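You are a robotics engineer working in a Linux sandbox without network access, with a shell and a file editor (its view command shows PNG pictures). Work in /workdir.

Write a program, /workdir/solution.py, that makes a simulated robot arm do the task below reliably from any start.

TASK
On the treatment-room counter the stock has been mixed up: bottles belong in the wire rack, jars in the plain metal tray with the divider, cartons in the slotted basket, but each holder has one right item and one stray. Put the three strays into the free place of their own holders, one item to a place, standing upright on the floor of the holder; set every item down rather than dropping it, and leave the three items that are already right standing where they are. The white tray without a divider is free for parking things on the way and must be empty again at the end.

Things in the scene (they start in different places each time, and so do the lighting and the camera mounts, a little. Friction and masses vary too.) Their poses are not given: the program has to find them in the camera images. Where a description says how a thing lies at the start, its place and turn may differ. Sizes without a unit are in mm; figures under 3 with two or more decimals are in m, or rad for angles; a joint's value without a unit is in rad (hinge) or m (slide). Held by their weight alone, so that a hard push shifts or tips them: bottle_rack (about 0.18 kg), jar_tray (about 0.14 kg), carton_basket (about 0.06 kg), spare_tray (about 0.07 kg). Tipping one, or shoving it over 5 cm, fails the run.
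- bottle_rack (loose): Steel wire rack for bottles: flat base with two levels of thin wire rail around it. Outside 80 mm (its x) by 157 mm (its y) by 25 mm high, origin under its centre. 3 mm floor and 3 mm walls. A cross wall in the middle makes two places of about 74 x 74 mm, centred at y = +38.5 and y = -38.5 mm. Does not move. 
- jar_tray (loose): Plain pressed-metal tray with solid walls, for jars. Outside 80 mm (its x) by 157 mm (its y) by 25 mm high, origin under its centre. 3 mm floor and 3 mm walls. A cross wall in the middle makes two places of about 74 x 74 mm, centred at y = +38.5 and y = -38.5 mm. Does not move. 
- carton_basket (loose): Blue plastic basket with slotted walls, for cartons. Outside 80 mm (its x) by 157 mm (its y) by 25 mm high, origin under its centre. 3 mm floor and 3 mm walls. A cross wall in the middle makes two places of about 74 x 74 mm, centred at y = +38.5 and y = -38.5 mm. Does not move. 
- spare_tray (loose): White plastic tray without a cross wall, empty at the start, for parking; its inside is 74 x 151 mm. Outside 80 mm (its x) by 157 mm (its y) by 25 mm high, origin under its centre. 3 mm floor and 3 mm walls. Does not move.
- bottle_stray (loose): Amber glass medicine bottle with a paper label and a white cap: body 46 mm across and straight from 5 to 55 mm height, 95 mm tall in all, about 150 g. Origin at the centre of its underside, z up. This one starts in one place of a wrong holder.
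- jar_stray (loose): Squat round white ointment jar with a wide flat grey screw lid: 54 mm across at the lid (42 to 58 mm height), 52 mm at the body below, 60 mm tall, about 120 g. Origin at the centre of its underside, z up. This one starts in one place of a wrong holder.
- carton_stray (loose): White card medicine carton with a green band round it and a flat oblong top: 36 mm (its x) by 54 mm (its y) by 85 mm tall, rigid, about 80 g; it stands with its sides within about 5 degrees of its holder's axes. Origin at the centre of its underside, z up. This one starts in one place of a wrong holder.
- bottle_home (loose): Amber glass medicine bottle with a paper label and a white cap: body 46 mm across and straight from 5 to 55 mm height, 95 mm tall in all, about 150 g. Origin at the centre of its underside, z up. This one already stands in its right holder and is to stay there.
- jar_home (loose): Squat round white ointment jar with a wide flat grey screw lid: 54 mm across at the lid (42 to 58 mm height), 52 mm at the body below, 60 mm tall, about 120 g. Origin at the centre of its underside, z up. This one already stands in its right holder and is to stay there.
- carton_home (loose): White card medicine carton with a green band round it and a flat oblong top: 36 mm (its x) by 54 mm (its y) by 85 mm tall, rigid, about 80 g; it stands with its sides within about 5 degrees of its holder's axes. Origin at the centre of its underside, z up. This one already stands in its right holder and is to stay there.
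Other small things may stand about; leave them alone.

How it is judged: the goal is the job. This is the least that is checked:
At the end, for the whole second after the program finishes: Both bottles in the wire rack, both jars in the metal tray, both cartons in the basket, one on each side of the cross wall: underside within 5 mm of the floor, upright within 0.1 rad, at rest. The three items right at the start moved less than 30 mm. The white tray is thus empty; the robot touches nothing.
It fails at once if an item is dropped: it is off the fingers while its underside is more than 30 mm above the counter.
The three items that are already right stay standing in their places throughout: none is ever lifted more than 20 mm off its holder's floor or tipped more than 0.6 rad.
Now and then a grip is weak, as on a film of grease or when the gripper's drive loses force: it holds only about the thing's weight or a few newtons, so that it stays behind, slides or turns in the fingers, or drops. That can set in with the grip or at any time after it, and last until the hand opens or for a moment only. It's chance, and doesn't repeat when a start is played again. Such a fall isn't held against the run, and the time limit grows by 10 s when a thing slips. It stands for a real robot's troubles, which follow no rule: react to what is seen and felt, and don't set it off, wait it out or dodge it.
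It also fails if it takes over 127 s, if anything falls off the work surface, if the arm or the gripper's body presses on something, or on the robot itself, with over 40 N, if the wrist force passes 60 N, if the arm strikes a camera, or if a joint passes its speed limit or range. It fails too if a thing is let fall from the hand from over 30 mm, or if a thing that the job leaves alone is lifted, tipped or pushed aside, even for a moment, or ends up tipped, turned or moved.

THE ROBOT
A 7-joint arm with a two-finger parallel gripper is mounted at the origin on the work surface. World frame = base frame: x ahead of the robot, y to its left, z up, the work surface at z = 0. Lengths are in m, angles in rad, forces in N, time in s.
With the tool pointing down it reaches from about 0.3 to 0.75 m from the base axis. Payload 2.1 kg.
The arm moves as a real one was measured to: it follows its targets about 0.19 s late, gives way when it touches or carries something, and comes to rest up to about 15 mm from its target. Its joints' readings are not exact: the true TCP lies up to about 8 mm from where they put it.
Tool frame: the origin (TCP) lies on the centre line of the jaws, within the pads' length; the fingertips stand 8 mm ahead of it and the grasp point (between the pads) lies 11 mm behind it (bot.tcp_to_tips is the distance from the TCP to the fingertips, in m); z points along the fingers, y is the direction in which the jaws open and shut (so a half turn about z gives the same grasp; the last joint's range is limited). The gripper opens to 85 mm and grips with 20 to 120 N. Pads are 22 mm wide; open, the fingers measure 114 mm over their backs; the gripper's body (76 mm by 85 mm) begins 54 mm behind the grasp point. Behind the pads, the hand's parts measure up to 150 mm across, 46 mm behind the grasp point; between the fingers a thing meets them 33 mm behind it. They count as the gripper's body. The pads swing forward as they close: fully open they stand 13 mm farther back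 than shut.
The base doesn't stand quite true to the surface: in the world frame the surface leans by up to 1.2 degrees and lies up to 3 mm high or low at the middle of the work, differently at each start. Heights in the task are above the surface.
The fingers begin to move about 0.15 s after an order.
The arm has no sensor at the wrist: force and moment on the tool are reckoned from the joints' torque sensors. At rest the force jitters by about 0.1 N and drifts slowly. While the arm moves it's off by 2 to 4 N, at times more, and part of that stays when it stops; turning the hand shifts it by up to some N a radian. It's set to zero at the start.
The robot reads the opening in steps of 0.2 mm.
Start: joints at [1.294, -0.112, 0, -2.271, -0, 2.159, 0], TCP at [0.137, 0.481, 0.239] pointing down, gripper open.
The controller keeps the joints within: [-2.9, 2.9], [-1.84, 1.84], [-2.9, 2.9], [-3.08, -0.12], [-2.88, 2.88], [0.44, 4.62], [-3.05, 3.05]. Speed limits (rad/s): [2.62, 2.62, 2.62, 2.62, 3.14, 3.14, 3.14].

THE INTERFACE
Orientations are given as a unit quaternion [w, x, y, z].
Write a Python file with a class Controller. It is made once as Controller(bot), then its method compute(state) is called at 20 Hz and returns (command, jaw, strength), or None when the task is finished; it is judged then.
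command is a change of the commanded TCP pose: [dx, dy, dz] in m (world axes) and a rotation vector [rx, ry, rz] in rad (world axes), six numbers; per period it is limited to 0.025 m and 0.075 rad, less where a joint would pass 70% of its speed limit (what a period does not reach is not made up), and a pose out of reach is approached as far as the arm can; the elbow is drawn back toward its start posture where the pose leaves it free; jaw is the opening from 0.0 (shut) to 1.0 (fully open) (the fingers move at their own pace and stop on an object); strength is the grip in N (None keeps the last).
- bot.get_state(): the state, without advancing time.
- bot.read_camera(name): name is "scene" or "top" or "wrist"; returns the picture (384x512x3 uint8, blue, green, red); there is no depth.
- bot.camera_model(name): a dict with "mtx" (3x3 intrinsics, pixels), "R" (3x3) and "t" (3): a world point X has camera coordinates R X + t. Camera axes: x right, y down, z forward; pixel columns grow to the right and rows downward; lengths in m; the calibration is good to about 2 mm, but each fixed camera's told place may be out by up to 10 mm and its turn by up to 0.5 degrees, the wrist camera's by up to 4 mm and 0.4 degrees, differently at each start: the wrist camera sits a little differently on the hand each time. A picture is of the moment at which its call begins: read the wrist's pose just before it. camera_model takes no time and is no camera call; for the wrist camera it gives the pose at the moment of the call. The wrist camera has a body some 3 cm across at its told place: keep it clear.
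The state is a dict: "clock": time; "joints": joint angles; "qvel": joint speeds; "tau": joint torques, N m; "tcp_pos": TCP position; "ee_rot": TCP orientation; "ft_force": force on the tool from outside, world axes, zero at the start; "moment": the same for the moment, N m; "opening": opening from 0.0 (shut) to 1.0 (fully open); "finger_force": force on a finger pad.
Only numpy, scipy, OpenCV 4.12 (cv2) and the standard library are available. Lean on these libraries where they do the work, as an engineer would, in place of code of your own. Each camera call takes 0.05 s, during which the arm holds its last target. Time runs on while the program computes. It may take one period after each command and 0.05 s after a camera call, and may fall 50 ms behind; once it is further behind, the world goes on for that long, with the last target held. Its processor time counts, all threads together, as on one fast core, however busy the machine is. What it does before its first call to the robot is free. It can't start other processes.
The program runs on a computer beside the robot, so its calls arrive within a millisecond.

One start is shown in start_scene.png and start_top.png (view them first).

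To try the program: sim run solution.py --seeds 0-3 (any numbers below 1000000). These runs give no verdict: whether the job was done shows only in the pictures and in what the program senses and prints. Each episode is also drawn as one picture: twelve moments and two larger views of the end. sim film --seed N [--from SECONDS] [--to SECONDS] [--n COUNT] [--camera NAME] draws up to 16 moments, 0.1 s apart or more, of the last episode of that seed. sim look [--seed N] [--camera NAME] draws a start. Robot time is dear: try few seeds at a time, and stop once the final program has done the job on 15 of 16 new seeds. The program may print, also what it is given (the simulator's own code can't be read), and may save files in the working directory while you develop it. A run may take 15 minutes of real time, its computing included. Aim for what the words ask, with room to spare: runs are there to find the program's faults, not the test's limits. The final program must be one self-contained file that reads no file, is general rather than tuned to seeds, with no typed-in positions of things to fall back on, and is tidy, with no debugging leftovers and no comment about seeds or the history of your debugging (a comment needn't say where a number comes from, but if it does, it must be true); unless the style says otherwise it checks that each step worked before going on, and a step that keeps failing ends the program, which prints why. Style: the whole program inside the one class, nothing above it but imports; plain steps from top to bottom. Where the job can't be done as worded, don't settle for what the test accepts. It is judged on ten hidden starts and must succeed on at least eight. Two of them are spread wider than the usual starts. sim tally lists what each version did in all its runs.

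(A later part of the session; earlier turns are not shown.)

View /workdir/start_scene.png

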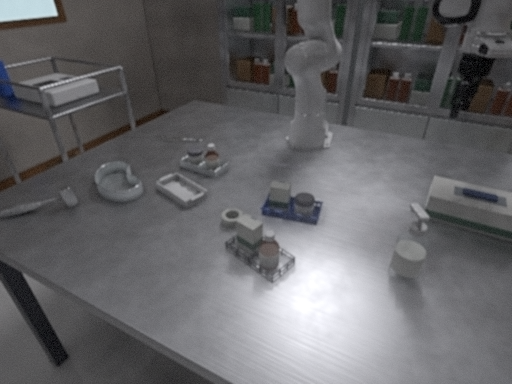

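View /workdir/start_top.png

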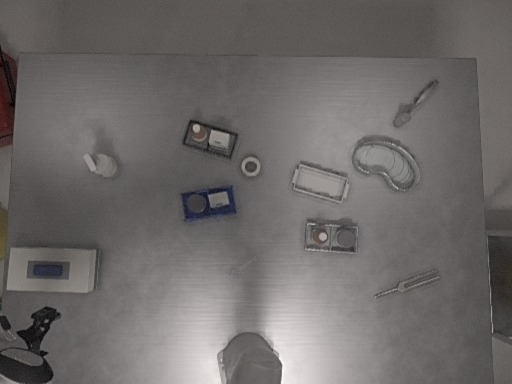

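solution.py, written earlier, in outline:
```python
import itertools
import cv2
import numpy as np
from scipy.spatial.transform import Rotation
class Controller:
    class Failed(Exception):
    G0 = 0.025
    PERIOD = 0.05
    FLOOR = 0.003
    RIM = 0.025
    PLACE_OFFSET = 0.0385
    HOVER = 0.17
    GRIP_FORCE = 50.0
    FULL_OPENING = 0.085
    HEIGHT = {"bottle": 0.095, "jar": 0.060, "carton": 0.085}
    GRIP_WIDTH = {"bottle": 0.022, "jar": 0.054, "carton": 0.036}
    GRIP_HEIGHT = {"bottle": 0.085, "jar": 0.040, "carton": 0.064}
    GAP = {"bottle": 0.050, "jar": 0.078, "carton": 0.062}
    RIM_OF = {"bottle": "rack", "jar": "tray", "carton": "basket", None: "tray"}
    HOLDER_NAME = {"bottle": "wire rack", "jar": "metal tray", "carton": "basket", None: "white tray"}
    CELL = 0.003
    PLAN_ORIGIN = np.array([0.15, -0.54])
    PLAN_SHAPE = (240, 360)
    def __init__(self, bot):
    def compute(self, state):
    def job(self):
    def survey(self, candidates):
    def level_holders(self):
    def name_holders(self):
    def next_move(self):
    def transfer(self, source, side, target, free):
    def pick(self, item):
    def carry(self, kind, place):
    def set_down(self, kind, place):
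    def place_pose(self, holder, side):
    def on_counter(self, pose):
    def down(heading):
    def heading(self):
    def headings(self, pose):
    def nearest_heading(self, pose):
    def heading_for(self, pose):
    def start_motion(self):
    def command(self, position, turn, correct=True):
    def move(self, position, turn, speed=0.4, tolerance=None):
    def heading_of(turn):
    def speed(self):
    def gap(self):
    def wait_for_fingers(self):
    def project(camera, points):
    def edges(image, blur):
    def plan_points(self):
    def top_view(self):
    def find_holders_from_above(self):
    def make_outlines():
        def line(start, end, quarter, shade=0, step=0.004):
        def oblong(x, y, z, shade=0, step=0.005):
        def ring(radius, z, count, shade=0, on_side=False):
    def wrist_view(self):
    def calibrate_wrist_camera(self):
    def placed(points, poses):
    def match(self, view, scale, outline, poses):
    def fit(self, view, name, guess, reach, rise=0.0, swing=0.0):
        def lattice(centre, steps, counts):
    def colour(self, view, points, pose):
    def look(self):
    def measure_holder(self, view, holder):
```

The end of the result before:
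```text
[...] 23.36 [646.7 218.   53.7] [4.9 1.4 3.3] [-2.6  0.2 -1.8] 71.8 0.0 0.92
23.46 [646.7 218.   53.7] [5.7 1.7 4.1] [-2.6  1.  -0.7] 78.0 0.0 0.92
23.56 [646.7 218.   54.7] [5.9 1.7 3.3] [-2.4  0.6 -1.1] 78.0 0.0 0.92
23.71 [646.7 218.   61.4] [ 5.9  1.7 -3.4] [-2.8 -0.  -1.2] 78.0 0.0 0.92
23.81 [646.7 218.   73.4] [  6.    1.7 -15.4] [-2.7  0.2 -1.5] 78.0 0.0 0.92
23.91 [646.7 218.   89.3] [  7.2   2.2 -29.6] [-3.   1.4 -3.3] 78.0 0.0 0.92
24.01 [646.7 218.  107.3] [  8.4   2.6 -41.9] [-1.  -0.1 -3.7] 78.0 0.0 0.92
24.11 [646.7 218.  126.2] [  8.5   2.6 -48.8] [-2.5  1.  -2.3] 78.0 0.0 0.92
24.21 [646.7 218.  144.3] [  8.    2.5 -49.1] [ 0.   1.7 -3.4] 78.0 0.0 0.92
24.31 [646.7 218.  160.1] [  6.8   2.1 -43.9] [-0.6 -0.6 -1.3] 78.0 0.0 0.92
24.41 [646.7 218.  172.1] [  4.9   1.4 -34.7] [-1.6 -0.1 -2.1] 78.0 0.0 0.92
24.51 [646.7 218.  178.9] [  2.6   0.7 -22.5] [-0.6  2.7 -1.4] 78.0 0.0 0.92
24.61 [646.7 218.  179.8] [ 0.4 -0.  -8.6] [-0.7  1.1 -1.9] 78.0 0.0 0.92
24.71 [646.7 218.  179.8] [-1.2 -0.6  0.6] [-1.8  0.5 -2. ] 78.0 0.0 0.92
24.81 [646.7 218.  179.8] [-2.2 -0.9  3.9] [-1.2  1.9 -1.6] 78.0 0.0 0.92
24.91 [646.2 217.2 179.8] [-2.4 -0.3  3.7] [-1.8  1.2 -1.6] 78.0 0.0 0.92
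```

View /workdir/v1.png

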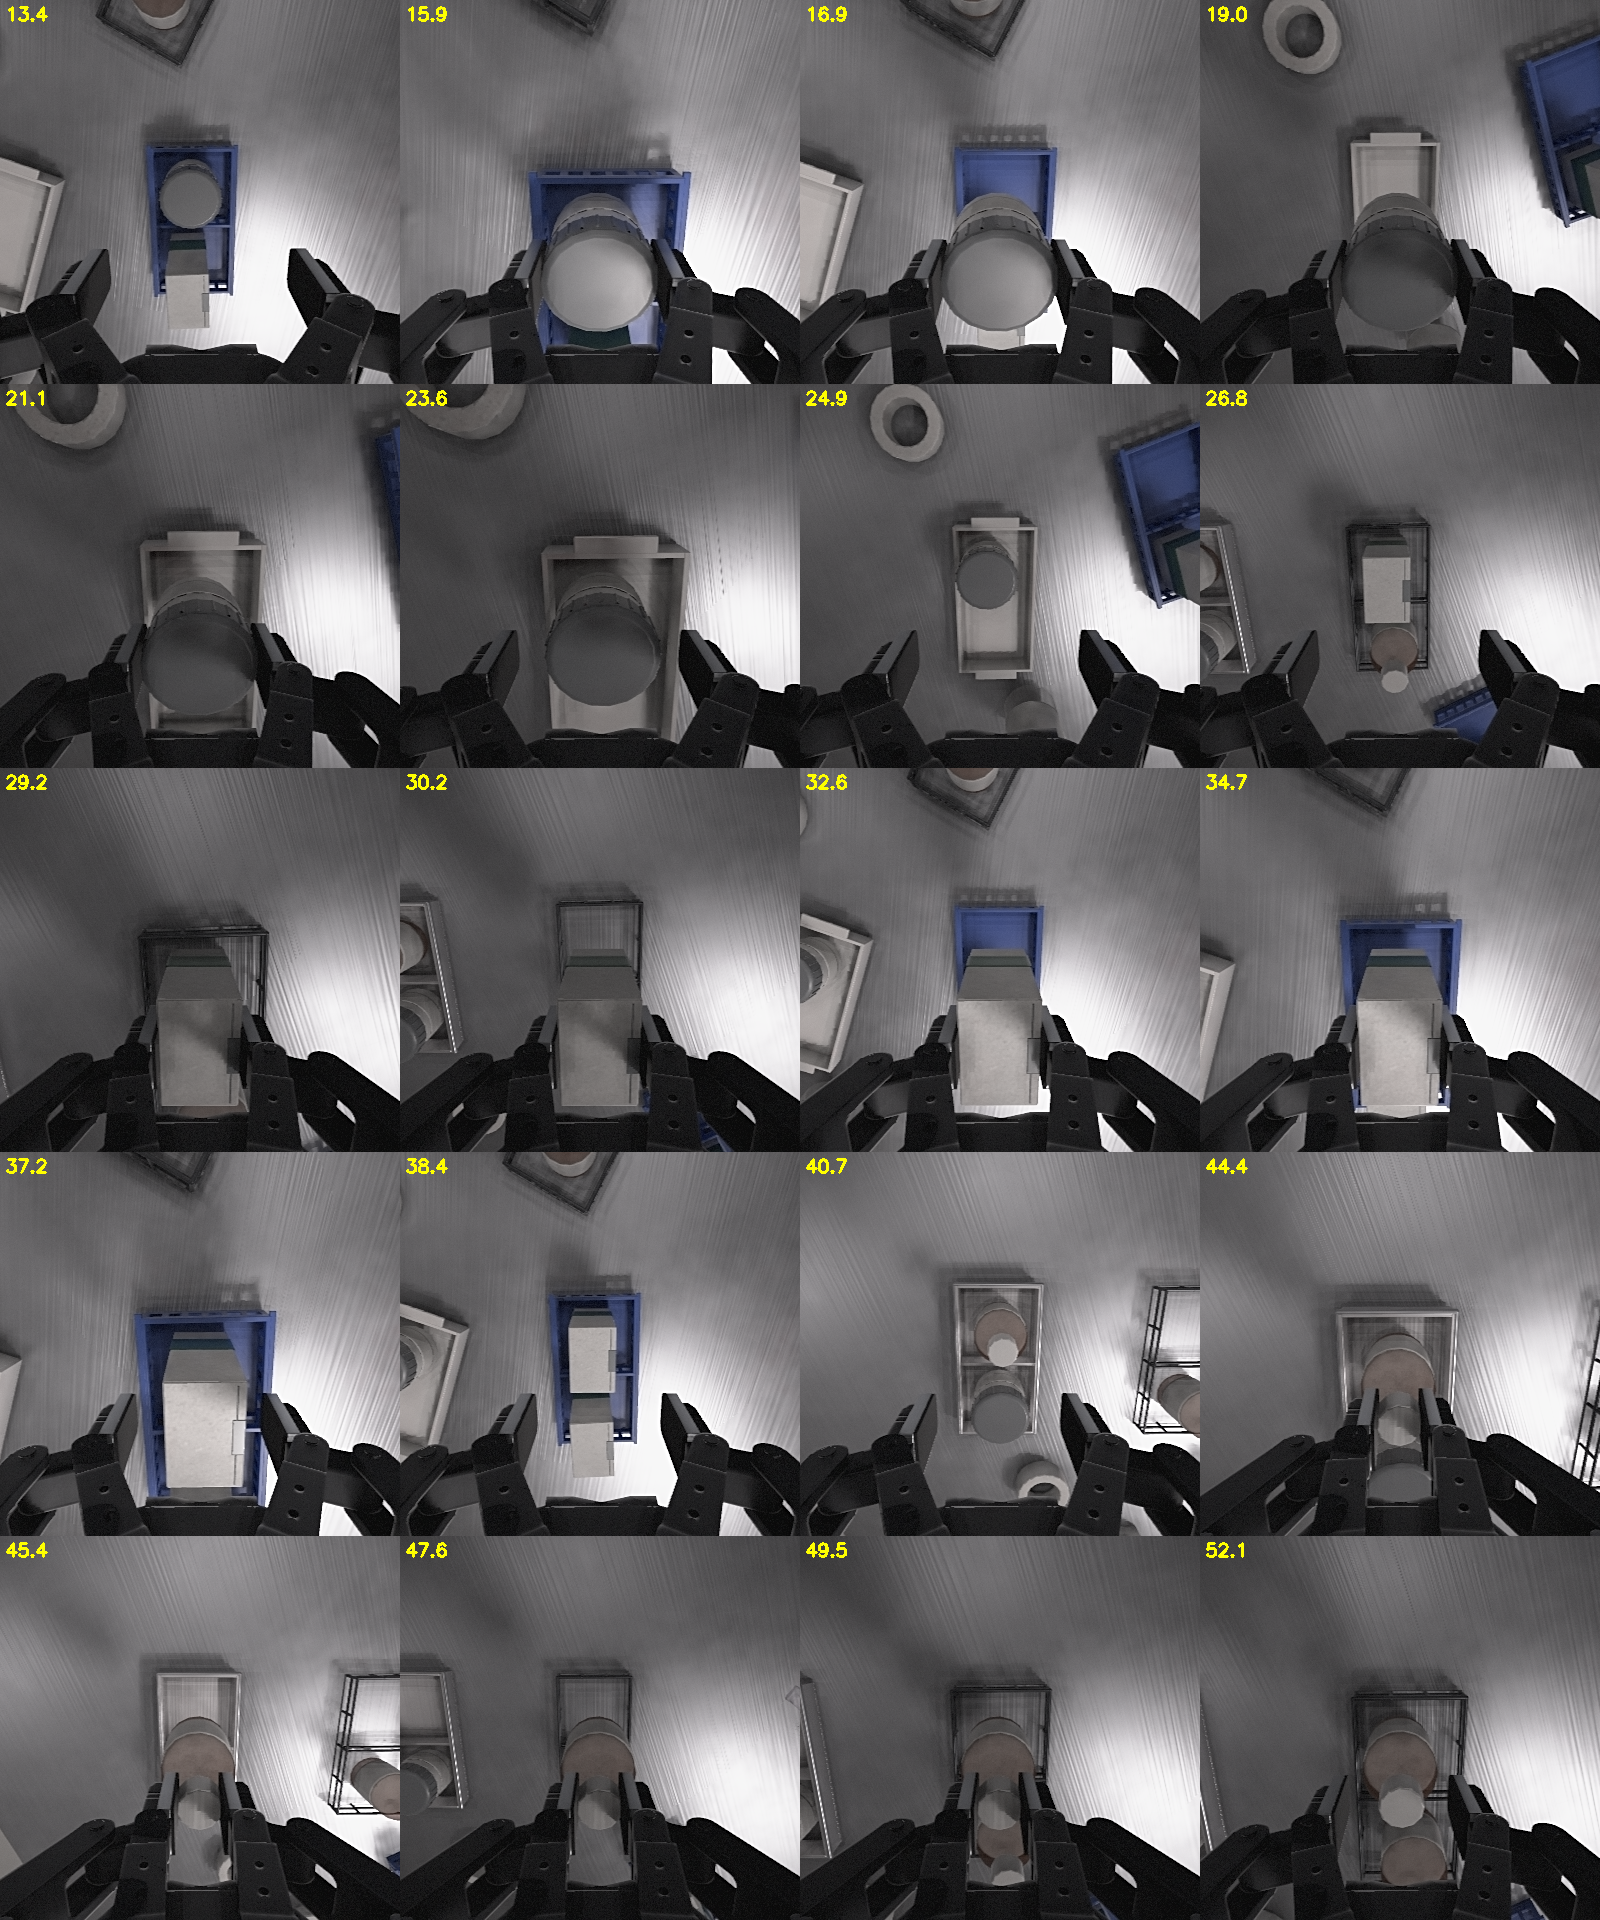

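```bash
cd /workdir; cat > off2.py <<'E'
import pickle,glob,cv2,numpy as np,time,sys
from solution import Controller
np.set_printoptions(precision=1,suppress=True,linewidth=170)
class B:
    def camera_model(s,n): return s.cam
    def read_camera(s,n): return s.im
for f in sorted(glob.glob('data/r_*')):
    pics,log=pickle.load(open(f,'rb')); b=B(); c=Controller(b)
    W=[p for p in pics if p[0]=='wrist']
    _,c.state,b.cam,b.im=W[0]; c.start_motion(); c.calibrate_wrist_camera()
    for n,st,b.cam,b.im in W:
        g=st['opening']*85
        if st['finger_force']>20:
            k=min(c.GRIP_WIDTH,key=lambda k:abs(c.GRIP_WIDTH[k]*1000-g)); c.state=st; c.start_motion()
            guess=np.r_[c.position-[0,0,c.GRIP_HEIGHT[k]],c.heading()+np.pi/2]; v=c.wrist_view()
            t=time.process_time(); p,sc=c.fit(v,k,guess-[0,0,.012,0],0.006,rise=0.018); t=time.process_time()-t
            print(k,round(g,1),round(st['clock'],1),c.turn.inv().apply(p[:3]-guess[:3])*1000,round(sc,2),round(t,3))
E
OMP_NUM_THREADS=1 python3 off2.py
```

```text
shift [0. 0. 0. 0.] 0.78104925
jar 51.9 16.4 [ 4.6 -0.3  4.6] 0.43 0.007
jar 51.9 17.4 [ 4.6 -0.3  4.5] 0.42 0.007
jar 51.9 19.9 [4.5 0.1 3. ] 0.5 0.007
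jar 51.9 22.1 [ 4.3 -0.2  2.7] 0.49 0.007
carton 34.9 30.3 [2.4 0.  1.3] 0.75 0.007
carton 34.9 31.3 [ 3.1 -0.3  1.9] 0.68 0.007
carton 34.9 33.2 [ 2.6 -0.2  1.9] 0.65 0.007
carton 34.9 34.9 [ 2.3 -0.   1.2] 0.76 0.007
bottle 20.1 42.9 [3.1 0.  2.8] 0.31 0.008
bottle 20.1 43.9 [ 1.9 -0.3  1. ] 0.31 0.007
bottle 20.1 46.5 [ 2.9 -0.1  2.8] 0.28 0.008
bottle 20.1 47.7 [ 4.6 -0.4  5.4] 0.36 0.008
jar 51.9 56.6 [ 6.9 -0.3  4.3] 0.49 0.008
jar 51.9 57.6 [ 6.9 -0.3  3.8] 0.5 0.008
jar 51.9 60.4 [ 7.6 -0.8  6.1] 0.44 0.008
jar 51.9 62.6 [ 6.3 -0.3  3.9] 0.51 0.008
shift [ 0. -0. -0.  0.] 0.8285258
jar 51.7 15.9 [ 3.6 -0.3  3. ] 0.58 0.008
jar 51.7 16.9 [ 3.4 -0.7  2.9] 0.6 0.008
jar 51.7 19.0 [ 1.8 -0.3  1.5] 0.51 0.007
jar 51.7 21.1 [3.  0.1 2.4] 0.44 0.008
carton 34.9 29.2 [ 4.5 -0.2  3.8] 0.59 0.007
carton 34.9 30.2 [ 3.6 -0.3  2.9] 0.62 0.006
carton 34.9 32.6 [ 5.1 -0.3  4.8] 0.35 0.007
carton 34.9 34.7 [4.  0.1 2.7] 0.54 0.007
bottle 20.3 44.4 [ 2.1 -0.2  1.2] 0.39 0.007
bottle 20.3 45.4 [-1.5  0.8 -4.2] 0.34 0.008
bottle 20.3 47.6 [ 2.9 -0.4  2. ] 0.41 0.008
bottle 20.3 49.5 [ 3.2 -0.3  2.6] 0.37 0.008
jar 51.7 59.0 [ 2.4 -0.6  2.4] 0.48 0.007
jar 51.7 60.0 [ 2.6 -1.3  4. ] 0.46 0.008
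jar 51.7 62.8 [ 2.  -0.1  2.4] 0.5 0.007
jar 51.7 64.1 [ 2.2 -0.4  2.4] 0.52 0.007
```

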